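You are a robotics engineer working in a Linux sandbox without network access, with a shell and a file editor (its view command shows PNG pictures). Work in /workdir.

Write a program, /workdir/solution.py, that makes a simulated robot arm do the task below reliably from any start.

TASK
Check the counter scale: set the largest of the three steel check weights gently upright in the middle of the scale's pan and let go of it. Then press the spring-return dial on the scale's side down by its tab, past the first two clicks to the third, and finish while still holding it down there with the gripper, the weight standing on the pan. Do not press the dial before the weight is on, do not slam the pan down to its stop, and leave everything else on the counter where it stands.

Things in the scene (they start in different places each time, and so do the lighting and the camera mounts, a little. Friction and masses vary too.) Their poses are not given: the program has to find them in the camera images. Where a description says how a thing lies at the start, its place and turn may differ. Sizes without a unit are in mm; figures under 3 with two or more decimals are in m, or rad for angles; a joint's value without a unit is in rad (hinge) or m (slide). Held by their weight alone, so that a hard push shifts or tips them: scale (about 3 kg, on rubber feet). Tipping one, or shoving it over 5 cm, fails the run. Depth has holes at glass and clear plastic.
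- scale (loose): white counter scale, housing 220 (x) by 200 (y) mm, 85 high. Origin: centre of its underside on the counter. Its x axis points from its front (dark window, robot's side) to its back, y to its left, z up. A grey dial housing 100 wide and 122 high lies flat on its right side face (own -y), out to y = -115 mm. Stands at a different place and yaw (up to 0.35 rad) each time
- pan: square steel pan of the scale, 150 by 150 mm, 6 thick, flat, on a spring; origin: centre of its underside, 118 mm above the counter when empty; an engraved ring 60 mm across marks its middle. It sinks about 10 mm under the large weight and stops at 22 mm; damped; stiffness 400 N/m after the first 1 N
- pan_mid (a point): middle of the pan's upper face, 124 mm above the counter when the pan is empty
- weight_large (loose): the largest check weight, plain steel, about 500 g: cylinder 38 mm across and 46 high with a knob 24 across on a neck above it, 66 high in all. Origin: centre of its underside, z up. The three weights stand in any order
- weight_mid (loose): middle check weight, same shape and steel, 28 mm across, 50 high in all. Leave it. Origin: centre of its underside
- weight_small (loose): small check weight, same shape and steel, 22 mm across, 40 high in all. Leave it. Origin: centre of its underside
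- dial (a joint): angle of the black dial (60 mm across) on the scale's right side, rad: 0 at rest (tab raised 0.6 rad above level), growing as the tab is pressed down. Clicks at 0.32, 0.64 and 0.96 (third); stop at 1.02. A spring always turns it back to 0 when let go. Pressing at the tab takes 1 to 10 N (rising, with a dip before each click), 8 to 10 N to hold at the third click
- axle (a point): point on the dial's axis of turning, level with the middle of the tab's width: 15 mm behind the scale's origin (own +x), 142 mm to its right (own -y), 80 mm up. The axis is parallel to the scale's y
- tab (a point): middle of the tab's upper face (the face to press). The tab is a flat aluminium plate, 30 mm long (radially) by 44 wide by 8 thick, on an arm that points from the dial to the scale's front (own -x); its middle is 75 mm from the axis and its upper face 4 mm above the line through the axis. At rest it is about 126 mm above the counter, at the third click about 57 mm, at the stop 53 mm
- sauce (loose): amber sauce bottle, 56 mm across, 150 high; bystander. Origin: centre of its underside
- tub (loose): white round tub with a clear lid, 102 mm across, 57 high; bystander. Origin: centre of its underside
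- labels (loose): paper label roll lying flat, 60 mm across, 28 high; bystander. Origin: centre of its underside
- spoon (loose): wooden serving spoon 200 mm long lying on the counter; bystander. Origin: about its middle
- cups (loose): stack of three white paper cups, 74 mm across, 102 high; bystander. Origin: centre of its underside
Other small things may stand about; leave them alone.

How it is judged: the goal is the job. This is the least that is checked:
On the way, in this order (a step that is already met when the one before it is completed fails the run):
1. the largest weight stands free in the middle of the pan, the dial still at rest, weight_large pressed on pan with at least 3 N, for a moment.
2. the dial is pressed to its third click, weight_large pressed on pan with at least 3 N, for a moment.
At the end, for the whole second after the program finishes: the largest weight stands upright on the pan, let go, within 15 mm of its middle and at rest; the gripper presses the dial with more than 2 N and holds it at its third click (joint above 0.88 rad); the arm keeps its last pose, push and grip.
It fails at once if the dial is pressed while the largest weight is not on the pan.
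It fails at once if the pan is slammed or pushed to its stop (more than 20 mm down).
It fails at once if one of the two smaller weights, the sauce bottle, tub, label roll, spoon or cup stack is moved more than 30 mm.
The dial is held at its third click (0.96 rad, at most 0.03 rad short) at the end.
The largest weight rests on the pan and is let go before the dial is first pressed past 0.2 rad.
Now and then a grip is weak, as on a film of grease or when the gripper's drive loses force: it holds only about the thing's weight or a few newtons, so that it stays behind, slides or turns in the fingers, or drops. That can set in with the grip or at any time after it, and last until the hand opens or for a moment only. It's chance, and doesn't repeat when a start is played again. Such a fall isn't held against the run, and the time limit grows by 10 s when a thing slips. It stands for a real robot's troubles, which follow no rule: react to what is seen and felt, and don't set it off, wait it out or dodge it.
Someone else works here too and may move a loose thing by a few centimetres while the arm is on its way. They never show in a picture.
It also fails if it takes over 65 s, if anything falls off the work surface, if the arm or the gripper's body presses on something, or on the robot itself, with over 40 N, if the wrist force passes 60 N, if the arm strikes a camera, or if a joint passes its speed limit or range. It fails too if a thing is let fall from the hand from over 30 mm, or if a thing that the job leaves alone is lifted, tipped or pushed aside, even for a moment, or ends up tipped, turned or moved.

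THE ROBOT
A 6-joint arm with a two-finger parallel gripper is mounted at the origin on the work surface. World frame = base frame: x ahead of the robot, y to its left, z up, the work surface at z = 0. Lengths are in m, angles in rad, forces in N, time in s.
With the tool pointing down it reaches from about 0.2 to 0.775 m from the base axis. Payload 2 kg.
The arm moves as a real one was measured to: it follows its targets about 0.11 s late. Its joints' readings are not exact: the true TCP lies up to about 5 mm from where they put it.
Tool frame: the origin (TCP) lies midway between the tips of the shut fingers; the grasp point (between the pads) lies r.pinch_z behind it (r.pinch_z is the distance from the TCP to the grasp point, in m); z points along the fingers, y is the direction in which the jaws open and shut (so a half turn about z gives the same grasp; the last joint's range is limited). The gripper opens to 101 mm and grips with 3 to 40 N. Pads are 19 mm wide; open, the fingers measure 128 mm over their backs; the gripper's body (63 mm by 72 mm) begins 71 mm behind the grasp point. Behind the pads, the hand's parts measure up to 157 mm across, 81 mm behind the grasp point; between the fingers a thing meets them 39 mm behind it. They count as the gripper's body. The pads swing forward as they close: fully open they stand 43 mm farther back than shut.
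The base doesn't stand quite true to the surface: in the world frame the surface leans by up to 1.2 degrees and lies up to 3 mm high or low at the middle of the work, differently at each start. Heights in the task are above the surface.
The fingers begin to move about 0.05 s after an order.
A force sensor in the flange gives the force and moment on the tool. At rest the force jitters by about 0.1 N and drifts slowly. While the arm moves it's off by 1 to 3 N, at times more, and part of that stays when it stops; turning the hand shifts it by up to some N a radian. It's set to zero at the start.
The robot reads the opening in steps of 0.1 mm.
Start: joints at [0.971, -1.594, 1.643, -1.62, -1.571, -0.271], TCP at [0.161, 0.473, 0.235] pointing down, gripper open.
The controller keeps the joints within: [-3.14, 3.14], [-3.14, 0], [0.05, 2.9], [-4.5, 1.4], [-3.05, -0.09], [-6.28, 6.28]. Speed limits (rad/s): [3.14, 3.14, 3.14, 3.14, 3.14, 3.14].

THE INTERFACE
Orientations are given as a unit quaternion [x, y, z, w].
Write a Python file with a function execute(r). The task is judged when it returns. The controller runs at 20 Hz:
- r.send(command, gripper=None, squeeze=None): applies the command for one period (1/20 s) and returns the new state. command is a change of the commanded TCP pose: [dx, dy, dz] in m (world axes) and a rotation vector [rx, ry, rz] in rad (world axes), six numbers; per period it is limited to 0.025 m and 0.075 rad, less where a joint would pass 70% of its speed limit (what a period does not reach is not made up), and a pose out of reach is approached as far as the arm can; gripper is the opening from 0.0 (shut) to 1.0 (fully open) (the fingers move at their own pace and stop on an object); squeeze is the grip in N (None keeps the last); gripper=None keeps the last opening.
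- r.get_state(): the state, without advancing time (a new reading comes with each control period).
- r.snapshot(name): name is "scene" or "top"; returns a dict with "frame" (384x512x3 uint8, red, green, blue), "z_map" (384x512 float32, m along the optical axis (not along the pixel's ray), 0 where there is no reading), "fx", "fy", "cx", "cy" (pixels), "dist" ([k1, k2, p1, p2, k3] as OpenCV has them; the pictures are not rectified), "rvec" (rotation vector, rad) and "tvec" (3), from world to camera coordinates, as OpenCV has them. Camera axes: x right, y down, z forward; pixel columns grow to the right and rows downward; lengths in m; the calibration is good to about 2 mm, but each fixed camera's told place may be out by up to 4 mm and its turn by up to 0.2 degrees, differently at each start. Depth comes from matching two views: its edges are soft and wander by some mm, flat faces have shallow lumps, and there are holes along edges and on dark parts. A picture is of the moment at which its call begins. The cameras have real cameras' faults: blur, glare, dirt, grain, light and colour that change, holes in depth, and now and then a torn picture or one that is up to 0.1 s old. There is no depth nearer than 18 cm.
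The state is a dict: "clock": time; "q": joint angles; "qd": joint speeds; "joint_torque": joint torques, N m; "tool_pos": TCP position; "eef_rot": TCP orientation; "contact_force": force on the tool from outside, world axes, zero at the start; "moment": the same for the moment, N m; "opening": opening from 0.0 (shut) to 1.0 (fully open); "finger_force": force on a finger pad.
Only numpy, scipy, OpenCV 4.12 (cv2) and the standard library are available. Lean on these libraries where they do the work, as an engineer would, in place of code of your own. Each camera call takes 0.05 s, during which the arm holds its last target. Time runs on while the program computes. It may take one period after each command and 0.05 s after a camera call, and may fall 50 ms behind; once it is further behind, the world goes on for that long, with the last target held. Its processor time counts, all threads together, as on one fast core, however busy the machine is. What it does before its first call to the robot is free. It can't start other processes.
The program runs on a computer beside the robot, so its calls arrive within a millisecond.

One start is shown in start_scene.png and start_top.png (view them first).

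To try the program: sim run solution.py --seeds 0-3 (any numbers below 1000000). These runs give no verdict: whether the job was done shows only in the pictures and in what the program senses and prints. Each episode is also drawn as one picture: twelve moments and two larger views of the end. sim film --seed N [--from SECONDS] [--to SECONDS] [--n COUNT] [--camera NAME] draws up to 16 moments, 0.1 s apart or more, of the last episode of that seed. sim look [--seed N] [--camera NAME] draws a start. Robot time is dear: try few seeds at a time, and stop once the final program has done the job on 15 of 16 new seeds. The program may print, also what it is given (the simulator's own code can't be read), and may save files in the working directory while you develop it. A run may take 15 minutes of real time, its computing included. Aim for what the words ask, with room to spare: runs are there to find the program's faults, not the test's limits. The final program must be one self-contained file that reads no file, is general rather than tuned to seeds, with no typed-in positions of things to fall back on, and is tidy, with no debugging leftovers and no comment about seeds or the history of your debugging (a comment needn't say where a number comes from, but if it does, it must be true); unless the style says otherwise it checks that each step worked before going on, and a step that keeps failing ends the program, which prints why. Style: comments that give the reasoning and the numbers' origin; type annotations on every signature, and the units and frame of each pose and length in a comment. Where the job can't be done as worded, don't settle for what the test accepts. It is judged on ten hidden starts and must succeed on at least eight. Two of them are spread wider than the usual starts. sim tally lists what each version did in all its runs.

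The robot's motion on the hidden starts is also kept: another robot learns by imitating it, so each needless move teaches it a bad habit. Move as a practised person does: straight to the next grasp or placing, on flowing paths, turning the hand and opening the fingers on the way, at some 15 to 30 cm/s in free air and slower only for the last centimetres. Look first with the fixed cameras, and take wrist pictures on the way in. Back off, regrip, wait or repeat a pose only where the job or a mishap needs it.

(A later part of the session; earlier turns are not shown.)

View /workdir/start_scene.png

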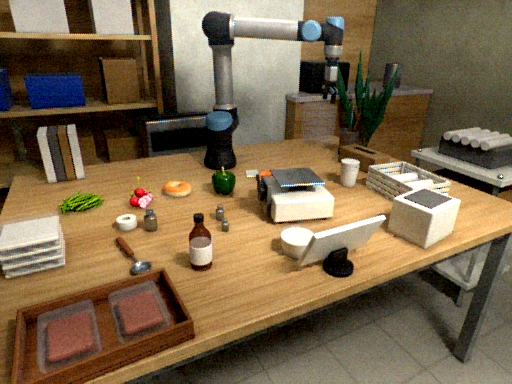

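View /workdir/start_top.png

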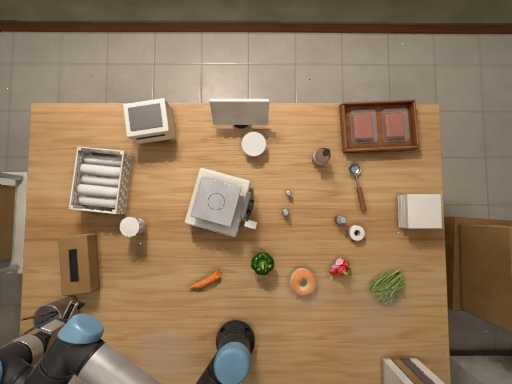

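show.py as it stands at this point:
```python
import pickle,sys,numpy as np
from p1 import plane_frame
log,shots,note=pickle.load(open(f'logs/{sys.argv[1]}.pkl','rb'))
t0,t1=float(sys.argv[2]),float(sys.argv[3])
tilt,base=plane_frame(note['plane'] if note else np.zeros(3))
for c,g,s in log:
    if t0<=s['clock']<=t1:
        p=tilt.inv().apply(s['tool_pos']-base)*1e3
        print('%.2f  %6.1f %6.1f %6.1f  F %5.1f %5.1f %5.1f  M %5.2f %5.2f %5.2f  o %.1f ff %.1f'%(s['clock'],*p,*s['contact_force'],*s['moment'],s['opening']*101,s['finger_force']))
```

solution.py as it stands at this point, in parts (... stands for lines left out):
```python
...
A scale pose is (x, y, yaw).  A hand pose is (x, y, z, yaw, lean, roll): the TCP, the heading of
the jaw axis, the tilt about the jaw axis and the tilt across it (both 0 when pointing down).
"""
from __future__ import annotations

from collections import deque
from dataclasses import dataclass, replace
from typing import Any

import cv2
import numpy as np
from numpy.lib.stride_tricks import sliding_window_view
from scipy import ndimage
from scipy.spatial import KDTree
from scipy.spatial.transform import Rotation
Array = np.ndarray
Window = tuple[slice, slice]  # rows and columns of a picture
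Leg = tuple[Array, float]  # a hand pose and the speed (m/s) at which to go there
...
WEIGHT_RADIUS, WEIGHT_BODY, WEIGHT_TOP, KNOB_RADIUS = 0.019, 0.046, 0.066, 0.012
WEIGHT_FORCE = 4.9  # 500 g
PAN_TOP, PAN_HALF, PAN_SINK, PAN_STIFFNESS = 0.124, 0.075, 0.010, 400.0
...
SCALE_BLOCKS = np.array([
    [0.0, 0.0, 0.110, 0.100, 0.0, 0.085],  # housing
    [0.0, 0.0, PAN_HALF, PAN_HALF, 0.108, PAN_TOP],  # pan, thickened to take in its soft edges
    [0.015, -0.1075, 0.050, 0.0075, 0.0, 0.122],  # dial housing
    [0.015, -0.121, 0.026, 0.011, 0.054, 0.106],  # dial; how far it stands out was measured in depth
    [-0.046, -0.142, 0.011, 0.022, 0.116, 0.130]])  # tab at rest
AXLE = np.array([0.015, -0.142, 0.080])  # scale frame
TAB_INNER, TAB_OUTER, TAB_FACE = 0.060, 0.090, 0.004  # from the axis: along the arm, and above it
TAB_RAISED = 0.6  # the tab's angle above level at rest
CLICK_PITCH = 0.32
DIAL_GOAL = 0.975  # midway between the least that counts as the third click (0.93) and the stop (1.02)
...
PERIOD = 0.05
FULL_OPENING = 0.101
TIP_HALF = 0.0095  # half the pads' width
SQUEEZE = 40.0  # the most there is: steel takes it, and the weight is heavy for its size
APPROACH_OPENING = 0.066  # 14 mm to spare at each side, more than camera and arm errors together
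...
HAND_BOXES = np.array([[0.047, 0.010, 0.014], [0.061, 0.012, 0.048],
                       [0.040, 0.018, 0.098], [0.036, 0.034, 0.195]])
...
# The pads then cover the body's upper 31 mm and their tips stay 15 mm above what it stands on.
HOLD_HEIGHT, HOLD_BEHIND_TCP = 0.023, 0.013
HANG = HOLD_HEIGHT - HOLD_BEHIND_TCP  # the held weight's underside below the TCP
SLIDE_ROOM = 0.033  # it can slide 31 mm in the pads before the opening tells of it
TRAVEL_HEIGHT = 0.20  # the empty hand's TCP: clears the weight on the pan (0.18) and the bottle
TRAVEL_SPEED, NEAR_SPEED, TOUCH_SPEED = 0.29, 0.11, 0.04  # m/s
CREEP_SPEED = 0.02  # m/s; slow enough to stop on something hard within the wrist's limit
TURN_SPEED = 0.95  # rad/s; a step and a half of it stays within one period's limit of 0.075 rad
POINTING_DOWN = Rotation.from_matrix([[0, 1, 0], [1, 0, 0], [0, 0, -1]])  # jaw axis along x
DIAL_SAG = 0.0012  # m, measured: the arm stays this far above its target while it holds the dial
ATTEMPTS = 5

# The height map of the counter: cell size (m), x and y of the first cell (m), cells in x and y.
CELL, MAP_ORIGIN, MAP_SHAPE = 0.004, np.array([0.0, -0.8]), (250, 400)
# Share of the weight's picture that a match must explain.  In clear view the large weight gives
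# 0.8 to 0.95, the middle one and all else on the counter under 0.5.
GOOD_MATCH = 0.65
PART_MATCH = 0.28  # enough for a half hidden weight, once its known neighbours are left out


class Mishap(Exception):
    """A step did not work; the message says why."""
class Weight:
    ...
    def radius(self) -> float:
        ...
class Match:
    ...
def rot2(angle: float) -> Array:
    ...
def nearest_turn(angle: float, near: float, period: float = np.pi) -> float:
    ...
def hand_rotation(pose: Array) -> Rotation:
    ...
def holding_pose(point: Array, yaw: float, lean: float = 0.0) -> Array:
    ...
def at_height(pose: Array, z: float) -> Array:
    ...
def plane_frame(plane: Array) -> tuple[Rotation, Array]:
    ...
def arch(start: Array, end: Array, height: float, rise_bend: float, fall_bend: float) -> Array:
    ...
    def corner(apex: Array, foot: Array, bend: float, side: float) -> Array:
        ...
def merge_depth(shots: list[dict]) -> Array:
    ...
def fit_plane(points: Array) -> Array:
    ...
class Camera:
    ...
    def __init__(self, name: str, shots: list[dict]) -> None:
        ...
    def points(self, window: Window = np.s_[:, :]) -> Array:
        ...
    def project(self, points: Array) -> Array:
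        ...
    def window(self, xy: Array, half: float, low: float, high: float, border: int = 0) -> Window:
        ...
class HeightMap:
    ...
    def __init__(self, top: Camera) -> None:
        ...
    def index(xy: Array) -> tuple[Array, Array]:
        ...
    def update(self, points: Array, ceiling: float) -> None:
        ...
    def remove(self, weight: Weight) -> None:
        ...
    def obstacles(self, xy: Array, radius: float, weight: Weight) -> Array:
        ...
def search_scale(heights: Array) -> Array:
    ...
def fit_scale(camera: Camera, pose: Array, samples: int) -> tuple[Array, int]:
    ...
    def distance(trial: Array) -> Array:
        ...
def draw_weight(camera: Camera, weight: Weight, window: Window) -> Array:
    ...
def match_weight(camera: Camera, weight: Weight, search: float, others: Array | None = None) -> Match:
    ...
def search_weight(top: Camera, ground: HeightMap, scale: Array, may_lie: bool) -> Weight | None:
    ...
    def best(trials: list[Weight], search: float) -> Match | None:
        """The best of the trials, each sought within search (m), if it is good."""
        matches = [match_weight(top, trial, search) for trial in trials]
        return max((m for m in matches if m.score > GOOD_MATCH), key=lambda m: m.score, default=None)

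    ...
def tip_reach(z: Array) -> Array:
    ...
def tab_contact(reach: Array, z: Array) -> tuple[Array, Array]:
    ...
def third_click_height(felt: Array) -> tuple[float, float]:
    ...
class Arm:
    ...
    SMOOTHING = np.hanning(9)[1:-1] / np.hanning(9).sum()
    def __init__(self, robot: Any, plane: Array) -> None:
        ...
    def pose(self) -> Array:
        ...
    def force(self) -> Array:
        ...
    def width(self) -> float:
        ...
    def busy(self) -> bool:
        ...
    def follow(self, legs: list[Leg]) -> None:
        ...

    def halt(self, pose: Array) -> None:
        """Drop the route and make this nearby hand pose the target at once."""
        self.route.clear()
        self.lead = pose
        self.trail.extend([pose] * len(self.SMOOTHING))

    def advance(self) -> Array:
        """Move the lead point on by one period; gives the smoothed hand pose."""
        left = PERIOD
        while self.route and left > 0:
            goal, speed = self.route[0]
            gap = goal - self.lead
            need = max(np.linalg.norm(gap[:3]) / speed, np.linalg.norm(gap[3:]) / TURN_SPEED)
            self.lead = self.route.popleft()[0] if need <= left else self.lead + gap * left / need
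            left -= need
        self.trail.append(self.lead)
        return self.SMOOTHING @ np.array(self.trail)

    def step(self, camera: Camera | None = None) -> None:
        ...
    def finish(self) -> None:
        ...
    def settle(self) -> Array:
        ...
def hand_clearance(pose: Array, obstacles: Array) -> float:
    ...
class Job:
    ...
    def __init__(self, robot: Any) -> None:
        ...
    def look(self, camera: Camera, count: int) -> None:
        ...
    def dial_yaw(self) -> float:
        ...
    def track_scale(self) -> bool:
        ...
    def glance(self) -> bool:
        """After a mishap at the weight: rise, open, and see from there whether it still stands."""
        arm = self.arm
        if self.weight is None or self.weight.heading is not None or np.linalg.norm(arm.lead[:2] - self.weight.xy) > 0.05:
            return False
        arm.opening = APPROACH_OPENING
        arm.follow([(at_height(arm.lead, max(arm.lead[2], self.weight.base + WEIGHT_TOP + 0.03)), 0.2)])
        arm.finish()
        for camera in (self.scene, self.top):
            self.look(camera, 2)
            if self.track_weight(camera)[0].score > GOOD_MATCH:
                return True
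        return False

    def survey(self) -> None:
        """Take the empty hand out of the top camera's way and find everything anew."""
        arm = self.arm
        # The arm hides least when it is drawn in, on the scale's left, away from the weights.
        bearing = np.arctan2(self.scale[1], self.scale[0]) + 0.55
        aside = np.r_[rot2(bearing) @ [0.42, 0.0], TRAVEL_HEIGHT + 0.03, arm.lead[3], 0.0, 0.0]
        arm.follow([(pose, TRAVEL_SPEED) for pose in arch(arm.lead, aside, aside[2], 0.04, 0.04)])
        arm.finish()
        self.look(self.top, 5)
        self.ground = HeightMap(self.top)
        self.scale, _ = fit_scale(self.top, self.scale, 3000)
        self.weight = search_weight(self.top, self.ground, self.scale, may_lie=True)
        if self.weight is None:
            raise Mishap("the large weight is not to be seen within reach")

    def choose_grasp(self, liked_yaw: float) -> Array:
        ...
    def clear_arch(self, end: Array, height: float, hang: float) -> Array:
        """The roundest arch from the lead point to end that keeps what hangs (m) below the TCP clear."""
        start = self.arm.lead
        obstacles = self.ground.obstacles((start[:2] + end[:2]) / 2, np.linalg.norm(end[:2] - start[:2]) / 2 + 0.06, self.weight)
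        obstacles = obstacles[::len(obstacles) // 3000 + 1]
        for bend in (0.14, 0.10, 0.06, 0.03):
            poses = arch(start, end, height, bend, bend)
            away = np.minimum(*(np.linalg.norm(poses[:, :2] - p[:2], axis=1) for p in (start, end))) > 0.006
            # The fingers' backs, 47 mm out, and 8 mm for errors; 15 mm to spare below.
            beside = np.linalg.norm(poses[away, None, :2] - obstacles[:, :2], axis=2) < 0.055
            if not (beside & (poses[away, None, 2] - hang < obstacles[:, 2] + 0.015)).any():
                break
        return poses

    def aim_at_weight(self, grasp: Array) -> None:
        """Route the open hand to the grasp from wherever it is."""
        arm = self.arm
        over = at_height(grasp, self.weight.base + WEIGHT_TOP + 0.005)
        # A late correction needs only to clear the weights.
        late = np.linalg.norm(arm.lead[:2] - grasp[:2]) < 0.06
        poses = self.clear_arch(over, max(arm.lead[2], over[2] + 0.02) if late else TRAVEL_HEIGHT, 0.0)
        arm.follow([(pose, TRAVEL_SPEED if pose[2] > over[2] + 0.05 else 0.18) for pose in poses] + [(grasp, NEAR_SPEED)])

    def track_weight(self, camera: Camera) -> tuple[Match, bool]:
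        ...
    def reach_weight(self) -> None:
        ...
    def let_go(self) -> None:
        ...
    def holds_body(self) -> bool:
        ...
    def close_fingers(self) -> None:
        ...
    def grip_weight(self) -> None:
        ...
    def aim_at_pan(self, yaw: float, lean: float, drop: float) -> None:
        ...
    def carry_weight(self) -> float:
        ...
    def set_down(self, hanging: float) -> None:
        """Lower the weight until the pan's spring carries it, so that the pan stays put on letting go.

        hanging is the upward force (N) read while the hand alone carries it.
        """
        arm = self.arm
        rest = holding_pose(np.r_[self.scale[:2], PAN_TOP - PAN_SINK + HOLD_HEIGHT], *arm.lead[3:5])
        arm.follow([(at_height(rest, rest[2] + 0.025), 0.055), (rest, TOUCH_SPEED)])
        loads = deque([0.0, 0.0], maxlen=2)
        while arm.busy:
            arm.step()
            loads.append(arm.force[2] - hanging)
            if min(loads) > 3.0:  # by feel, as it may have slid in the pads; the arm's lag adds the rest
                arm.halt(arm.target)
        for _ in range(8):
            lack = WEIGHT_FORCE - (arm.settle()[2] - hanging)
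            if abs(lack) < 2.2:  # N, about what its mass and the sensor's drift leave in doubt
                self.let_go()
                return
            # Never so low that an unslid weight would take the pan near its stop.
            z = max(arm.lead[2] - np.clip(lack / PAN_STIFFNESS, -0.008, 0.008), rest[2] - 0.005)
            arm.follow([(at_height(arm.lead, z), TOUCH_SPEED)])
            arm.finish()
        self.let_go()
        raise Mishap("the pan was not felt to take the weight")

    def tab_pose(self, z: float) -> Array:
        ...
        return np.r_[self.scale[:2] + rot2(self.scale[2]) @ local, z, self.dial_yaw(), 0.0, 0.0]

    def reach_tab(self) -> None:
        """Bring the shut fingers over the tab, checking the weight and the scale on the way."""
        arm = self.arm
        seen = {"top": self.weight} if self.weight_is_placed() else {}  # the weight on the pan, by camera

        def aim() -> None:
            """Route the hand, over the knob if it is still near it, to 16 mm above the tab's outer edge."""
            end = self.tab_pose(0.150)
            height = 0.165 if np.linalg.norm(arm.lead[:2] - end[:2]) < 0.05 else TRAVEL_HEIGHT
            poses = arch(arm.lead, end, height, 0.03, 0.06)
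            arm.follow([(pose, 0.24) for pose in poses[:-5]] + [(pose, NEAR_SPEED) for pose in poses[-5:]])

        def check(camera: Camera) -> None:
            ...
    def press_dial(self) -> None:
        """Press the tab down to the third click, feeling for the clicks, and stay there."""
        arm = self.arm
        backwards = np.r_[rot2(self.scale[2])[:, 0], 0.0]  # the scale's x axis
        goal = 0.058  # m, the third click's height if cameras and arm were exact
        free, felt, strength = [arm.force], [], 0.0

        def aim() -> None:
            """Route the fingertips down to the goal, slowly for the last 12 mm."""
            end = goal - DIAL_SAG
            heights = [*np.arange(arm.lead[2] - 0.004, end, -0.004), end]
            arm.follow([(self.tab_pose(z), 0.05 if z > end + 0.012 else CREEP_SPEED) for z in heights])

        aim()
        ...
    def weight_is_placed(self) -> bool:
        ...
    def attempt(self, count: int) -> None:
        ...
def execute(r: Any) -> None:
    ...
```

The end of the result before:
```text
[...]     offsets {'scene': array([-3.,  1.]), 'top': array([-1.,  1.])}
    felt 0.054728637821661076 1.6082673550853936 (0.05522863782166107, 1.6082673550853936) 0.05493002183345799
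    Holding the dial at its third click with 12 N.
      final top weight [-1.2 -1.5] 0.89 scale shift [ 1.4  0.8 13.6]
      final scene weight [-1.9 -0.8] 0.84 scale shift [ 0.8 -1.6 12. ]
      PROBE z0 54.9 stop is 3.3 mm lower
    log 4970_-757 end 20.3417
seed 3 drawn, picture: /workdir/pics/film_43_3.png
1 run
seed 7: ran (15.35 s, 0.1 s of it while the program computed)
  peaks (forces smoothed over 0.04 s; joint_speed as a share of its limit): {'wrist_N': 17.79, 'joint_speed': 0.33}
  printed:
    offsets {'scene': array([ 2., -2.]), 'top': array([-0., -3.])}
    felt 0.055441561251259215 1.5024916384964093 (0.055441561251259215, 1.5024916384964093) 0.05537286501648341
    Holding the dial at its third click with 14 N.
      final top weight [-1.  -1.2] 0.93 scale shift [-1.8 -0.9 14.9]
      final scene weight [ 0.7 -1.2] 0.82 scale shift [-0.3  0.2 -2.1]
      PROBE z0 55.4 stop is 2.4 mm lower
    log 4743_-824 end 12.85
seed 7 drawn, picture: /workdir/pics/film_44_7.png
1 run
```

```bash
cd /workdir; cat > f_knob.py <<'E'

_cw=Job.carry_weight
_S={'n':0}
def _c(self):
    if not _S['n']:
        _S['n']=1;arm=self.arm;arm.opening=.042
        for _ in range(4):arm.step()
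        arm.follow([(at_height(arm.lead,.047),.1)]);arm.finish();self.close_fingers()
    return _cw(self)
Job.carry_weight=_c
_ap=Job.aim_at_pan
def _p(self,y,l,d): print('aim pan',self.arm.state['clock'],d,self.arm.width);_ap(self,y,l,d)
Job.aim_at_pan=_p
E
cat solution.py f_knob.py wrap.py > dev.py; sim run dev.py --seeds 7;  python3 show.py 4743_-824 8.5 11.3 | awk 'NR%2'
cat > f_drop.py <<'E'

_step=Arm.step
_S={'n':0}
def _st(self,camera=None):
    if _S['n']==0 and .03<self.width<.04 and self.opening==0 and self.pose[2]>0.16: _S['n']=1
    if 1<=_S['n']<=4:
        _S['n']+=1; self.opening=.0395 if _S['n']<=4 else 0.0
    _step(self,camera)
Arm.step=_st
_sv=Job.survey
def _s(self):
    t=self.robot.get_state()['clock'];_sv(self);print('survey',t,self.robot.get_state()['clock'],self.weight)
Job.survey=_s
E
cat solution.py f_drop.py wrap.py > dev.py; sim run dev.py --seeds 6
```

```text
seed 7: ran (16.53 s, 0.13 s of it while the program computed)
  peaks (forces smoothed over 0.04 s; joint_speed as a share of its limit): {'wrist_N': 17.8, 'joint_speed': 0.33}
  printed:
    aim pan 6.0833 0.0 0.021763095238095238
    aim pan 6.3333 0.025 0.021642857142857144
    offsets {'scene': array([-0.,  0.]), 'top': array([-0., -3.])}
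    felt 0.055441561251259215 1.7152446677388202 (0.055441561251259215, 1.7152446677388202) 0.05524735803501575
    Holding the dial at its third click with 12 N.
      final top weight [-0.3 -0.5] 0.95 scale shift [-0.   0.8 -1.8]
      final scene weight [ 1.  -0.5] 0.82 scale shift [-0.6  0.  -4.6]
      PROBE z0 55.2 stop is 2.3 mm lower
    log 4743_-824 end 14.0333
seed 7 drawn, picture: /workdir/pics/film_45_7.png
1 run
8.53   481.4   65.9  198.6  F  -1.3  -4.2  -4.7  M -0.09 -0.01 -0.06  o 21.6 ff 36.1
8.63   485.5   92.2  198.6  F  -0.2  -6.0  -4.8  M -0.41  0.11 -0.06  o 21.6 ff 36.1
8.78   490.8  126.0  197.3  F  -1.7  -4.8  -4.7  M -0.04  0.06 -0.04  o 21.6 ff 36.1
8.88   493.4  142.5  193.8  F   0.2  -3.5  -4.3  M  0.22  0.03 -0.04  o 21.6 ff 36.1
8.98   494.5  150.8  187.7  F  -0.3  -2.2  -4.7  M  0.11  0.02 -0.04  o 21.6 ff 36.1
9.08   495.0  153.7  181.3  F  -1.0  -3.1  -5.5  M -0.02  0.03 -0.03  o 21.6 ff 36.1
9.18   495.0  154.3  175.4  F  -0.4  -3.7  -5.2  M -0.08  0.06 -0.04  o 21.6 ff 36.1
9.28   495.2  154.4  170.0  F  -1.2  -4.5  -2.2  M -0.09  0.10 -0.05  o 21.6 ff 36.4
9.38   495.2  154.4  164.7  F  -1.8  -3.7  -0.7  M -0.07  0.24 -0.05  o 21.6 ff 36.6
9.48   495.2  154.4  162.3  F  -1.7  -3.7   0.6  M -0.03  0.15 -0.03  o 21.6 ff 36.6
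9.58   495.3  154.4  162.0  F  -1.9  -3.2   0.6  M -0.05  0.21 -0.03  o 21.6 ff 36.6
9.68   495.4  154.4  162.0  F  -1.3  -3.8   1.6  M -0.10  0.05 -0.03  o 32.9 ff 0.0
9.78   495.4  154.4  162.0  F  -1.7  -3.6   1.3  M -0.09  0.05 -0.03  o 45.7 ff 0.0
9.88   495.4  154.4  162.0  F  -1.5  -3.9   1.4  M -0.09  0.06 -0.04  o 58.4 ff 0.0
9.98   495.3  154.3  163.1  F  -0.9  -3.6  -0.4  M -0.08  0.03 -0.03  o 66.0 ff 0.0
10.08   494.5  153.1  169.9  F  -1.1  -3.0  -2.4  M -0.00  0.03 -0.03  o 66.0 ff 0.0
10.18   491.8  146.8  183.3  F  -2.0  -3.1  -0.5  M  0.04 -0.01 -0.04  o 66.0 ff 0.0
10.28   485.3  132.7  194.6  F  -0.5  -2.3   0.9  M  0.00 -0.02 -0.05  o 66.0 ff 0.0
10.38   476.0  113.1  199.1  F  -2.3  -4.2   0.9  M -0.07  0.03 -0.03  o 61.0 ff 0.0
10.48   465.8   91.8  199.8  F  -0.7  -4.6   0.1  M -0.08  0.02 -0.03  o 48.2 ff 0.0
10.58   455.6   70.3  198.6  F  -0.7  -3.6   1.9  M -0.12  0.04 -0.04  o 35.5 ff 0.0
10.73   441.7   41.8  189.0  F  -2.0  -3.7   0.5  M -0.11  0.09 -0.04  o 16.5 ff 0.0
10.88   433.9   26.0  172.7  F  -1.8  -3.6   1.0  M -0.15  0.12 -0.03  o 0.1 ff 0.0
10.98   432.2   22.0  162.6  F  -0.0  -3.8  -0.5  M -0.15  0.06 -0.04  o -0.0 ff 0.0
11.08   431.3   20.6  153.7  F  -0.7  -4.1  -0.8  M -0.13  0.04 -0.05  o -0.0 ff 0.0
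11.18   431.1   20.1  147.6  F  -1.3  -3.9   0.5  M -0.09  0.03 -0.05  o -0.0 ff 0.0
11.28   431.1   20.1  142.5  F  -0.8  -4.6   0.2  M -0.12  0.03 -0.05  o -0.0 ff 0.0
seed 6: ran (21.92 s, 0.17 s of it while the program computed)
  peaks (forces smoothed over 0.04 s; joint_speed as a share of its limit): {'wrist_N': 18.82, 'joint_speed': 0.24}
  printed:
    At 6.1 s: the weight slipped out of the fingers.
    survey 6.125 8.275 Weight(xy=array([ 0.53173206, -0.08752239]), base=0.0, heading=None)
    offsets {'scene': array([-4., -3.]), 'top': array([-3., -1.])}
    felt 0.054728637821661076 1.2796185020564363 (0.054728637821661076, 1.2796185020564363) 0.0544918323229325
    Holding the dial at its third click with 11 N.
      final top weight [-3.3 -1. ] 0.94 scale shift [ -1.4   0.4 -12.6]
      final scene weight [-5.2 -3.2] 0.81 scale shift [0.3 0.9 6.5]
      PROBE z0 54.5 stop is 3.9 mm lower
    log 5142_-933 end 19.075
seed 6 drawn, picture: /workdir/pics/film_46_6.png
1 run
```

```bash
cd /workdir; cat > t6.py <<'E'
import pickle,glob,numpy as np
from scipy.spatial.transform import Rotation as Ro
for f in sorted(glob.glob('logs/*')):
    log,shots,note=pickle.load(open(f,'rb'));s0=shots[0][1];p=s0['tool_pos'].copy();R=Ro.from_quat(s0['eef_rot']);out=[];prev=0;mx=np.zeros(2)
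    for c,g,s in log:
        p=p+c[:3];R=Ro.from_rotvec(c[3:])*R;mx=np.maximum(mx,[np.linalg.norm(c[:3]),np.linalg.norm(c[3:])])
        prev=prev+1 if np.abs(c).max()<1e-5 else 0
        if prev==4: out.append((round(s['clock'],1),round(np.linalg.norm(p-s['tool_pos'])*1e3,1),round((R.inv()*Ro.from_quat(s['eef_rot'])).magnitude()*1e3)))
    print(f,mx.round(4),np.abs([s['qd'] for _,_,s in log]).max(0).round(2),np.array(out).tolist())
E
python3 t6.py
```

```text
logs/4743_-824.pkl [0.0218 0.0376] [1.02 0.61 0.49 0.68 0.03 0.63] [[4.8, 0.1, 0.0], [6.0, 0.5, 1.0], [9.5, 0.1, 0.0]]
logs/4746_-880.pkl [0.0195 0.0713] [0.89 0.52 0.55 0.73 0.02 1.  ] [[7.4, 0.0, 0.0], [11.1, 0.2, 1.0], [16.1, 2.2, 5.0]]
logs/4793_-857.pkl [0.0218 0.0713] [0.84 0.58 0.59 0.6  0.03 1.42] [[5.7, 0.0, 0.0], [10.1, 0.2, 1.0], [14.9, 1.8, 4.0]]
logs/4796_-703.pkl [0.0217 0.0713] [0.84 0.46 0.46 0.62 0.03 1.01] [[6.5, 0.1, 0.0], [10.1, 0.1, 0.0], [14.8, 2.0, 5.0]]
logs/4831_-630.pkl [0.0218 0.0712] [1.24 0.76 0.65 0.94 1.02 1.2 ] [[4.4, 0.0, 0.0], [8.6, 0.0, 0.0], [15.2, 0.0, 0.0], [19.1, 0.1, 0.0], [24.4, 1.9, 4.0]]
logs/4879_-962.pkl [0.0218 0.0694] [0.97 0.59 0.56 0.66 0.03 1.05] [[5.3, 0.0, 0.0], [9.3, 0.2, 1.0], [13.9, 2.4, 5.0]]
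logs/4951_-641.pkl [0.0218 0.0466] [0.77 0.48 0.56 0.68 0.03 0.51] [[4.4, 0.0, 0.0], [7.8, 0.2, 1.0], [12.5, 2.0, 4.0]]
logs/4970_-757.pkl [0.0218 0.0713] [0.92 0.6  0.52 0.7  0.03 1.43] [[12.5, 0.0, 0.0], [16.0, 0.2, 1.0], [20.7, 2.1, 5.0]]
logs/5040_-799.pkl [0.0218 0.025 ] [0.76 0.58 0.59 0.6  0.03 0.44] [[4.9, 0.0, 0.0], [8.6, 0.3, 1.0], [13.2, 2.3, 5.0]]
logs/5054_-636.pkl [0.0218 0.0287] [0.78 0.53 0.44 0.64 0.02 0.51] [[4.7, 0.2, 0.0], [8.1, 0.2, 1.0], [12.5, 2.2, 5.0]]
logs/5090_-798.pkl [0.0217 0.0712] [0.83 0.43 0.54 0.71 0.02 1.13] [[5.0, 0.2, 0.0], [8.6, 0.1, 0.0], [13.4, 2.4, 5.0]]
logs/5138_-642.pkl [0.0218 0.034 ] [1.08 0.63 0.5  0.69 0.03 0.62] [[4.9, 0.0, 0.0], [8.8, 0.2, 1.0], [13.5, 2.2, 5.0]]
logs/5142_-933.pkl [0.0218 0.0396] [0.77 0.51 0.46 0.67 0.02 0.72] [[4.5, 0.0, 0.0], [11.5, 0.2, 1.0], [14.4, 0.1, 0.0], [19.4, 1.7, 4.0]]
```

```bash
cd /workdir; python3 - <<'E'
import re
s=open('solution.py').read()
def rep(a,b):
    global s
    assert s.count(a)==1,(s.count(a),a)
    s=s.replace(a,b)
s='\n'.join(l for l in s.split('\n') if not re.match(r'\s*print\("(   track|offsets|felt)',l))
rep("""            need = max(np.linalg.norm(gap[:3]) / speed, np.linalg.norm(gap[3:]) / TURN_SPEED)
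""","""            swing = np.arctan2(goal[1], goal[0]) - np.arctan2(self.lead[1], self.lead[0])  # rad, of the base
            need = max(np.linalg.norm(gap[:3]) / speed, np.linalg.norm(gap[3:]) / TURN_SPEED,
                       abs(swing) / JOINT_SPEED, abs(gap[3] - swing) / JOINT_SPEED)
""")
rep("""TURN_SPEED = 0.95  # rad/s; a step and a half of it stays within one period's limit of 0.075 rad
""","""# Around a picture a command is a step and a half long.  It must stay within the controller's limits
# (0.075 rad a period, 2.2 rad/s at a joint), since what is cut off is not made up.
TURN_SPEED, JOINT_SPEED = 0.95, 1.3  # rad/s: of the hand, and of the first and last joints
""")
rep("""        self.look(self.top, 5)
""","""        self.look(self.top, 5)
        arm.resync()
""")
rep("""    def advance(self)""",'''    def resync(self) -> None:
        """At rest and touching nothing: count on from the pose read, in case one was out of reach."""
        self.state = self.robot.get_state()
        self.target = self.pose
        self.halt(self.target)

    def advance(self)''')
rep("key=lambda m: m.score",'key=attrgetter("score")')
rep("from typing import Any","from operator import attrgetter\nfrom typing import Any")
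rep("all else on the counter under 0.5.","all else on the counter about 0.5 at most.")
rep("so that the pan stays put on letting go","so that the pan hardly moves on letting go")
rep("""        def aim() -> None:
            \"\"\"Route the fingertips""","""        def aim() -> None:
            \"\"\"Route the fingertips""")
rep("""        obstacles = self.ground.obstacles((start[:2] + end[:2]) / 2, np.linalg.norm(end[:2] - start[:2]) / 2 + 0.06, self.weight)
""","""        middle = (start[:2] + end[:2]) / 2
        obstacles = self.ground.obstacles(middle, np.linalg.norm(end[:2] - middle) + 0.06, self.weight)
""")
rep("""        if self.weight is None or self.weight.heading is not None or np.linalg.norm(arm.lead[:2] - self.weight.xy) > 0.05:
""","""        if self.weight.heading is not None or np.linalg.norm(arm.lead[:2] - self.weight.xy) > 0.05:
""")
rep("""        arm.follow([(pose, TRAVEL_SPEED if pose[2] > over[2] + 0.05 else 0.18) for pose in poses] + [(grasp, NEAR_SPEED)])
""","""        legs = [(pose, TRAVEL_SPEED if pose[2] > over[2] + 0.05 else 0.18) for pose in poses]
        arm.follow([*legs, (grasp, NEAR_SPEED)])
""")
open('solution.py','w').write(s)
E
awk 'length>120{print FILENAME": "FNR": "length}' solution.py; wc -l solution.py; sed -n '470,900p' solution.py
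```

```text
solution.py: 293: 125
938 solution.py

    def halt(self, pose: Array) -> None:
        """Drop the route and make this nearby hand pose the target at once."""
        self.route.clear()
        self.lead = pose
        self.trail.extend([pose] * len(self.SMOOTHING))

    def resync(self) -> None:
        """At rest and touching nothing: count on from the pose read, in case one was out of reach."""
        self.state = self.robot.get_state()
        self.target = self.pose
        self.halt(self.target)

    def advance(self) -> Array:
        """Move the lead point on by one period; gives the smoothed hand pose."""
        left = PERIOD
        while self.route and left > 0:
            goal, speed = self.route[0]
            gap = goal - self.lead
            swing = np.arctan2(goal[1], goal[0]) - np.arctan2(self.lead[1], self.lead[0])  # rad, of the base
            need = max(np.linalg.norm(gap[:3]) / speed, np.linalg.norm(gap[3:]) / TURN_SPEED,
                       abs(swing) / JOINT_SPEED, abs(gap[3] - swing) / JOINT_SPEED)
            self.lead = self.route.popleft()[0] if need <= left else self.lead + gap * left / need
            left -= need
        self.trail.append(self.lead)
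        return self.SMOOTHING @ np.array(self.trail)

    def step(self, camera: Camera | None = None) -> None:
        """Move on for one period, and take a picture with the camera if one is given."""
        pose = self.advance()
        if camera is not None:  # the target stands still during the picture: aim for its middle
            pose = (pose + self.advance()) / 2
        shift = self.tilt.apply(pose[:3] - self.target[:3])  # m, world frame
        turn = self.tilt.apply((hand_rotation(pose) * hand_rotation(self.target).inv()).as_rotvec())
        self.state = self.robot.send(np.r_[shift, turn], self.opening / FULL_OPENING, SQUEEZE)
        self.target = pose
        if camera is not None:
            camera.depth = merge_depth([self.robot.snapshot(camera.name)])
            self.state = self.robot.get_state()

    def finish(self) -> None:
        """Run to the end of the route."""
        while self.busy:
            self.step()

    def settle(self) -> Array:
        """Wait out the arm's lag; gives the force (N) at rest."""
        forces = []
        for _ in range(4):
            self.step()
            forces.append(self.force)
        return np.mean(forces[-2:], axis=0)


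def hand_clearance(pose: Array, obstacles: Array) -> float:
    """The least gap (m) between the open hand at this pose and the obstacles' points (m)."""
    across, along, ahead = hand_rotation(pose).inv().apply(obstacles - pose[:3]).T
    half_along, half_across, start = HAND_BOXES.T[..., None]
    gap = np.stack([np.abs(along) - half_along, np.abs(across) - half_across, ahead + start])
    return float((np.linalg.norm(np.maximum(gap, 0), axis=0) + np.minimum(gap.max(0), 0)).min(initial=1.0))


# ---------------------------------------------------------------- the job

class Job:
    """What is known of the counter, and the steps of the task."""

    def __init__(self, robot: Any) -> None:
        self.robot = robot
        self.top = Camera("top", [robot.snapshot("top") for _ in range(4)])
        self.scene = Camera("scene", [robot.snapshot("scene") for _ in range(3)])
        self.arm = Arm(robot, (self.top.plane + self.scene.plane) / 2)
        self.ground = HeightMap(self.top)
        self.scale, pixels = fit_scale(self.top, search_scale(self.ground.heights), 4000)
        if pixels < 1500:  # the whole scale fills about 3000
            raise Mishap("the scale is not in the top camera's view")
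        beside, self.scale_pixels = fit_scale(self.scene, self.scale, 3000)
        # Each camera's told place is some mm out, independently: meeting half way lessens that.
        offset = np.clip((beside[:2] - self.scale[:2]) / 2, -0.007, 0.007)
        self.top.origin[:2] += offset
        self.scene.origin[:2] -= offset
        self.scale[:2] += offset
        self.scale_bias = beside - np.r_[offset, 0.0] - self.scale  # of the scene camera's fits
        self.ground = HeightMap(self.top)
        self.weight = search_weight(self.top, self.ground, self.scale, may_lie=False)
        if self.weight is not None:
            match = match_weight(self.scene, self.weight, 0.015)
            if match.score > GOOD_MATCH:
                self.scene.weight_bias = match.weight.xy - self.weight.xy

    def look(self, camera: Camera, count: int) -> None:
        """Take some pictures with the arm at rest."""
        camera.depth = merge_depth([self.robot.snapshot(camera.name) for _ in range(count)])

    def dial_yaw(self) -> float:
        """The hand's yaw (rad) at the tab: jaws parallel to the axle, the narrow side along the tab."""
        return nearest_turn(self.scale[2] + np.pi / 2, self.arm.lead[3])

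    def track_scale(self) -> bool:
        """Check the scale in the scene camera's latest picture; True if it has been moved."""
        pose, pixels = fit_scale(self.scene, self.scale + self.scale_bias, 900)
        change = pose - self.scale_bias - self.scale
        if pixels < 0.6 * self.scale_pixels or (np.linalg.norm(change[:2]) < 0.005 and abs(change[2]) < 0.035):
            return False  # hidden, or within the noise of one picture
        self.scale = fit_scale(self.scene, pose, 900)[0] - self.scale_bias  # a long way takes a second fit
        return True

    def glance(self) -> bool:
        """After a mishap at the weight: rise, open, and see from there whether it still stands."""
        arm = self.arm
        if self.weight.heading is not None or np.linalg.norm(arm.lead[:2] - self.weight.xy) > 0.05:
            return False
        arm.opening = APPROACH_OPENING
        arm.follow([(at_height(arm.lead, max(arm.lead[2], self.weight.base + WEIGHT_TOP + 0.03)), 0.2)])
        arm.finish()
        for camera in (self.scene, self.top):
            self.look(camera, 2)
            if self.track_weight(camera)[0].score > GOOD_MATCH:
                return True
        return False

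    def survey(self) -> None:
        """Take the empty hand out of the top camera's way and find everything anew."""
        arm = self.arm
        # The arm hides least when it is drawn in, on the scale's left, away from the weights.
        bearing = np.arctan2(self.scale[1], self.scale[0]) + 0.55
        aside = np.r_[rot2(bearing) @ [0.42, 0.0], TRAVEL_HEIGHT + 0.03, arm.lead[3], 0.0, 0.0]
        arm.follow([(pose, TRAVEL_SPEED) for pose in arch(arm.lead, aside, aside[2], 0.04, 0.04)])
        arm.finish()
        self.look(self.top, 5)
        arm.resync()
        self.ground = HeightMap(self.top)
        self.scale, _ = fit_scale(self.top, self.scale, 3000)
        self.weight = search_weight(self.top, self.ground, self.scale, may_lie=True)
        if self.weight is None:
            raise Mishap("the large weight is not to be seen within reach")

    def choose_grasp(self, liked_yaw: float) -> Array:
        """The hand pose for the grasp: room for the fingers first, then nearness to liked_yaw (rad)."""
        weight = self.weight
        obstacles = self.ground.obstacles(weight.xy, 0.10 if weight.heading is None else 0.25, weight)
        obstacles = obstacles[obstacles[:, 2] > weight.base + 0.014]
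        if weight.heading is None:
            point = np.r_[weight.xy, weight.base + HOLD_HEIGHT]
            options = [(holding_pose(point, liked_yaw + turn), abs(turn)) for turn in np.arange(-9, 9) * np.pi / 18]
        else:
            # Leaning over the knob by about 45 degrees, the hand can stand the weight up
            # with a quarter turn about the jaw axis and end up leaning as far the other way.
            axis = rot2(weight.heading)[:, 0]
            point = np.r_[weight.xy + (HOLD_HEIGHT - WEIGHT_TOP / 2) * axis, weight.base + WEIGHT_RADIUS + 0.002]
            yaw = nearest_turn(weight.heading + np.pi / 2, liked_yaw)
            side = np.sign(np.sin(yaw - weight.heading))
            options = [(holding_pose(point, yaw, side * lean), abs(lean - 0.7)) for lean in (0.4, 0.55, 0.7, 0.9)]
            obstacles = np.vstack([obstacles * [1, 1, share] for share in (1.0, 0.7, 0.4)])  # their sides too
        # Room beyond 18 mm is of no use; a radian of turning is worth 4 mm of it.
        rooms = [min(hand_clearance(pose, obstacles), 0.018) for pose, _ in options]
        k = int(np.argmax([room - 0.004 * turn for room, (_, turn) in zip(rooms, options)]))
        if rooms[k] < -0.003:  # soft edges make things seem about this much wider
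            raise Mishap("there is no room for the fingers around the weight")
        return options[k][0]

    def clear_arch(self, end: Array, height: float, hang: float) -> Array:
        """The roundest arch from the lead point to end that keeps what hangs (m) below the TCP clear."""
        start = self.arm.lead
        middle = (start[:2] + end[:2]) / 2
        obstacles = self.ground.obstacles(middle, np.linalg.norm(end[:2] - middle) + 0.06, self.weight)
        obstacles = obstacles[::len(obstacles) // 3000 + 1]
        for bend in (0.14, 0.10, 0.06, 0.03):
            poses = arch(start, end, height, bend, bend)
            away = np.minimum(*(np.linalg.norm(poses[:, :2] - p[:2], axis=1) for p in (start, end))) > 0.006
            # The fingers' backs, 47 mm out, and 8 mm for errors; 15 mm to spare below.
            beside = np.linalg.norm(poses[away, None, :2] - obstacles[:, :2], axis=2) < 0.055
            if not (beside & (poses[away, None, 2] - hang < obstacles[:, 2] + 0.015)).any():
                break
        return poses

    def aim_at_weight(self, grasp: Array) -> None:
        """Route the open hand to the grasp from wherever it is."""
        arm = self.arm
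        over = at_height(grasp, self.weight.base + WEIGHT_TOP + 0.005)
        # A late correction needs only to clear the weights.
        late = np.linalg.norm(arm.lead[:2] - grasp[:2]) < 0.06
        poses = self.clear_arch(over, max(arm.lead[2], over[2] + 0.02) if late else TRAVEL_HEIGHT, 0.0)
        legs = [(pose, TRAVEL_SPEED if pose[2] > over[2] + 0.05 else 0.18) for pose in poses]
        arm.follow([*legs, (grasp, NEAR_SPEED)])

    def track_weight(self, camera: Camera) -> tuple[Match, bool]:
        """Check the weight in the camera's latest picture; also tells whether it has been moved."""
        weight = self.weight
        others = self.ground.obstacles(weight.xy, 0.12, weight)
        match = match_weight(camera, weight, 0.055, others[others[:, 2] > weight.base + 0.02])
        # A clear picture from the top is good to about 1.5 mm, any other to about 3 mm.
        noise = 0.005 if camera is self.top and match.score > GOOD_MATCH else 0.009
        moved = match.score > PART_MATCH and np.linalg.norm(match.weight.xy - weight.xy) > noise
        if moved:
            self.ground.remove(weight)
            self.weight = match.weight
        return match, moved

    def reach_weight(self) -> None:
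        """Bring the open fingers around the weight, following it if it is moved on the way."""
        arm = self.arm
        grasp = self.choose_grasp(self.dial_yaw())
        self.aim_at_weight(grasp)
        cameras = deque([self.top, self.scene])
        calm = deque([arm.force[2]], maxlen=6)  # N, the latest readings in free air
        steps = unseen = gone = 0
        while arm.busy:
            steps += 1
            distance = np.linalg.norm(arm.pose[:2] - self.weight.xy)
            above = arm.pose[2] - self.weight.base - WEIGHT_TOP  # m, the TCP over the knob
            if distance < 0.45 or arm.opening < APPROACH_OPENING:
                arm.opening = APPROACH_OPENING
            if arm.route:  # hidden from both cameras, it may have been moved under a finger: feel the way
                arm.route[-1] = (grasp, CREEP_SPEED if unseen > 2 else NEAR_SPEED)
            # Lower than this the fingers would spoil the match.
            camera = cameras[0] if distance < 0.35 and above > 0.01 and steps % 3 == 0 else None
            arm.step(camera)
            if above > 0.01:
                calm.append(arm.force[2])
            elif arm.force[2] - np.median(calm) > 7:
                arm.halt(at_height(arm.target, arm.pose[2] + 0.004))
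                raise Mishap("a finger landed on something")
            if camera is None:
                continue
            match, moved = self.track_weight(camera)
            unseen, gone = (0, 0) if match.score > PART_MATCH else (unseen + 1, gone + match.gone)
            if gone > 1 or (gone and above < 0.06):
                raise Mishap("the weight is no longer where it was")
            if distance > 0.12 or match.score < GOOD_MATCH:  # close by, keep to a camera that sees it
                cameras.rotate()
            overview = camera is self.top and match.score > GOOD_MATCH and above > 0.1
            if overview:  # its neighbours may have been moved too
                self.ground.update(camera.points(camera.window(self.weight.xy, 0.1, 0.0, 0.0)), 0.16)
            if moved or overview:
                better = self.choose_grasp(grasp[3])
                if moved or abs(better[3] - grasp[3]) > 0.3:
                    grasp = better
                    self.aim_at_weight(grasp)

    def let_go(self) -> None:
        """Open the fingers until they are clear of the weight."""
        self.arm.opening = APPROACH_OPENING
        for _ in range(10):
            self.arm.step()
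            if self.arm.width > APPROACH_OPENING - 0.014:  # they open the rest while the arm starts
                break

    def holds_body(self) -> bool:
        """Whether the pads are on the weight's body (they give by about 1.5 mm)."""
        return abs(self.arm.width - 2 * WEIGHT_RADIUS) < 0.005

    def close_fingers(self) -> None:
        """Close the fingers until they stand still, shut or on something."""
        arm = self.arm
        arm.opening = 0.0
        for count in range(16):
            before = arm.width
            arm.step()
            if count > 2 and abs(arm.width - before) < 0.0006:  # they take a moment to start
                break

    def grip_weight(self) -> None:
        """Close on the weight; a weak grip is opened and made anew before anything is lifted."""
        arm = self.arm
        for _ in range(3):
            self.close_fingers()
            if not self.holds_body():
                found = arm.width
                self.let_go()
                raise Mishap(f"the fingers closed to {found * 1000:.0f} mm, not on the large weight")
            if arm.state["finger_force"] > SQUEEZE / 2:
                return
            self.let_go()
        raise Mishap("the grip stays weak")

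    def aim_at_pan(self, yaw: float, lean: float, drop: float) -> None:
        """Route the weight, hanging drop (m) lower than gripped, to just over the pan at this yaw and lean (rad)."""
        arm = self.arm
        over = holding_pose(np.r_[self.scale[:2], PAN_TOP + HOLD_HEIGHT + SLIDE_ROOM - 0.008 + drop], yaw, lean)
        line = np.linspace(arm.lead[:2], over[:2], 25)
        obstacles = self.ground.obstacles(line[12], np.linalg.norm(line[0] - line[12]) + 0.06, self.weight)
        passed = obstacles[np.linalg.norm(line[:, None] - obstacles[:, :2], axis=2).min(0) < 0.05, 2]
        height = max(passed.max(initial=0.0) + HANG + SLIDE_ROOM + drop, over[2] + 0.015)
        poses = self.clear_arch(over, height, HANG + 0.015 + drop)
        arm.follow([(pose, 0.26 if np.linalg.norm(pose[:2] - over[:2]) > 0.015 else NEAR_SPEED) for pose in poses])

    def carry_weight(self) -> float:
        """Take the weight to just over the pan; gives the upward force (N) read while it hangs."""
        arm = self.arm
        start = arm.lead
        if self.weight.heading is None:
            # With the yaw kept, an error across the pads cancels at the pan.  So turn only by
            # what the short hop from there to the tab will have no time for.
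            lean, yaw = 0.0, float(np.clip(start[3], self.dial_yaw() - 0.65, self.dial_yaw() + 0.65))
        else:
            # The fingers must not point towards the base, or the wrist would be out of reach.
            lean = start[4] - np.sign(start[4]) * np.pi / 2
            outwards = np.arctan2(self.scale[1], self.scale[0]) - np.sign(lean) * np.pi / 2
            outwards = nearest_turn(outwards, start[3], 2 * np.pi)
            yaw = float(np.clip(start[3], outwards - 1.2, outwards + 1.2))
        drop = 0.0
        self.aim_at_pan(yaw, lean, drop)
        hanging: deque[float] = deque(maxlen=20)
        steps = 0
        while arm.route:
            steps += 1
            near = np.linalg.norm(arm.pose[:2] - self.scale[:2]) < 0.25 and arm.pose[2] > 0.1
            camera = self.scene if near and steps % 5 == 0 else None
            arm.step(camera)
            hanging.append(arm.force[2])
            if arm.width < 0.005 or (not drop and not self.holds_body()):
                # It has slid off the pads: stop, and see whether they catch it by the knob.
                arm.follow([])
                self.close_fingers()
                if arm.width < 0.005:
                    raise Mishap("the weight slipped out of the fingers")
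                drop = 0.025  # with SLIDE_ROOM, as low as it can hang by its knob
                self.aim_at_pan(yaw, lean, drop)
            elif camera is not None and self.track_scale():
                self.aim_at_pan(yaw, lean, drop)
        return float(np.median(hanging))

    def set_down(self, hanging: float) -> None:
        """Lower the weight until the pan's spring carries it, so that the pan hardly moves on letting go.

        hanging is the upward force (N) read while the hand alone carries it.
        """
        arm = self.arm
        rest = holding_pose(np.r_[self.scale[:2], PAN_TOP - PAN_SINK + HOLD_HEIGHT], *arm.lead[3:5])
        arm.follow([(at_height(rest, rest[2] + 0.025), 0.055), (rest, TOUCH_SPEED)])
        loads = deque([0.0, 0.0], maxlen=2)
        while arm.busy:
            arm.step()
            loads.append(arm.force[2] - hanging)
            if min(loads) > 3.0:  # by feel, as it may have slid in the pads; the arm's lag adds the rest
                arm.halt(arm.target)
        for _ in range(8):
            lack = WEIGHT_FORCE - (arm.settle()[2] - hanging)
            if abs(lack) < 2.2:  # N, about what its mass and the sensor's drift leave in doubt
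                self.let_go()
                return
            # Never so low that an unslid weight would take the pan near its stop.
            z = max(arm.lead[2] - np.clip(lack / PAN_STIFFNESS, -0.008, 0.008), rest[2] - 0.005)
            arm.follow([(at_height(arm.lead, z), TOUCH_SPEED)])
            arm.finish()
        self.let_go()
        raise Mishap("the pan was not felt to take the weight")

    def tab_pose(self, z: float) -> Array:
        """The hand pose on the pressing path at height z (m)."""
        local = AXLE[:2] - [float(tip_reach(np.array(z))), 0.002]  # scale frame; 2 mm away from the dial
        return np.r_[self.scale[:2] + rot2(self.scale[2]) @ local, z, self.dial_yaw(), 0.0, 0.0]

    def reach_tab(self) -> None:
        """Bring the shut fingers over the tab, checking the weight and the scale on the way."""
        arm = self.arm
        seen = {"top": self.weight} if self.weight_is_placed() else {}  # the weight on the pan, by camera

        def aim() -> None:
            """Route the hand, over the knob if it is still near it, to 16 mm above the tab's outer edge."""
            end = self.tab_pose(0.150)
            height = 0.165 if np.linalg.norm(arm.lead[:2] - end[:2]) < 0.05 else TRAVEL_HEIGHT
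            poses = arch(arm.lead, end, height, 0.03, 0.06)
            arm.follow([(pose, 0.24) for pose in poses[:-5]] + [(pose, NEAR_SPEED) for pose in poses[-5:]])

        def check(camera: Camera) -> None:
            """Note where the camera's latest picture shows the weight upright on the pan, if it does."""
            match = match_weight(camera, Weight(self.scale[:2], PAN_TOP - PAN_SINK), 0.035)
            if match.score > GOOD_MATCH:
                seen[camera.name] = match.weight
            self.weight = seen.get("top", seen.get("scene"))  # the top camera is the surer judge

        aim()
        cameras = deque([self.scene, self.top])
        steps = 0
        while arm.route or (arm.busy and not (seen and arm.width < 0.002)):
            steps += 1
            if arm.pose[2] > PAN_TOP + WEIGHT_TOP:  # the fingers are above the knob
                arm.opening = 0.0
            clear_view = np.linalg.norm(arm.pose[:2] - self.scale[:2]) > 0.075
            camera = cameras[0] if clear_view and steps % 2 == 0 else None
            arm.step(camera)
            if camera is not None:
                cameras.rotate()
                if camera is self.scene and self.track_scale():
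                    aim()
                check(camera)
        if not self.weight_is_placed():  # look harder before undoing anything
            arm.finish()
            for camera in cameras:
                self.look(camera, 4)
                check(camera)
        if not self.weight_is_placed():
            raise Mishap("the weight does not stand in the middle of the pan")

    def press_dial(self) -> None:
        """Press the tab down to the third click, feeling for the clicks, and stay there."""
        arm = self.arm
        backwards = np.r_[rot2(self.scale[2])[:, 0], 0.0]  # the scale's x axis
        goal = 0.058  # m, the third click's height if cameras and arm were exact
        free, felt, strength = [arm.force], [], 0.0

        def aim() -> None:
            """Route the fingertips down to the goal, slowly for the last 12 mm."""
            end = goal - DIAL_SAG
            heights = [*np.arange(arm.lead[2] - 0.004, end, -0.004), end]
            arm.follow([(self.tab_pose(z), 0.05 if z > end + 0.012 else CREEP_SPEED) for z in heights])

        aim()
        while arm.busy:
            arm.step()
            z = arm.pose[2]
            if z > 0.144:  # the tab's outer edge is at 0.134: the sensor's zero is read on the way
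                free.append(arm.force)
                continue
            force = arm.force - np.mean(free[-5:], axis=0)
            felt.append([z, force @ backwards, force[2]])
            if force[2] > 24:  # about twice what the dial and friction take
                arm.halt(at_height(arm.target, z + 0.003))
                if z > goal + 0.010:
                    raise Mishap("the fingers met something hard above the third click")
                break  # the stop: the third click is 3 mm above it
            if z < 0.11 and np.max(np.array(felt)[-5:, 2]) < 1.5:
                arm.halt(arm.target)
                raise Mishap("the fingers are not on the tab")
            if z < 0.085:  # two clicks have been felt
                height, strength = third_click_height(np.array(felt))
                if abs(height - goal) > 0.0006:  # more than one step of the fit's grid
                    goal = height
                    aim()
```

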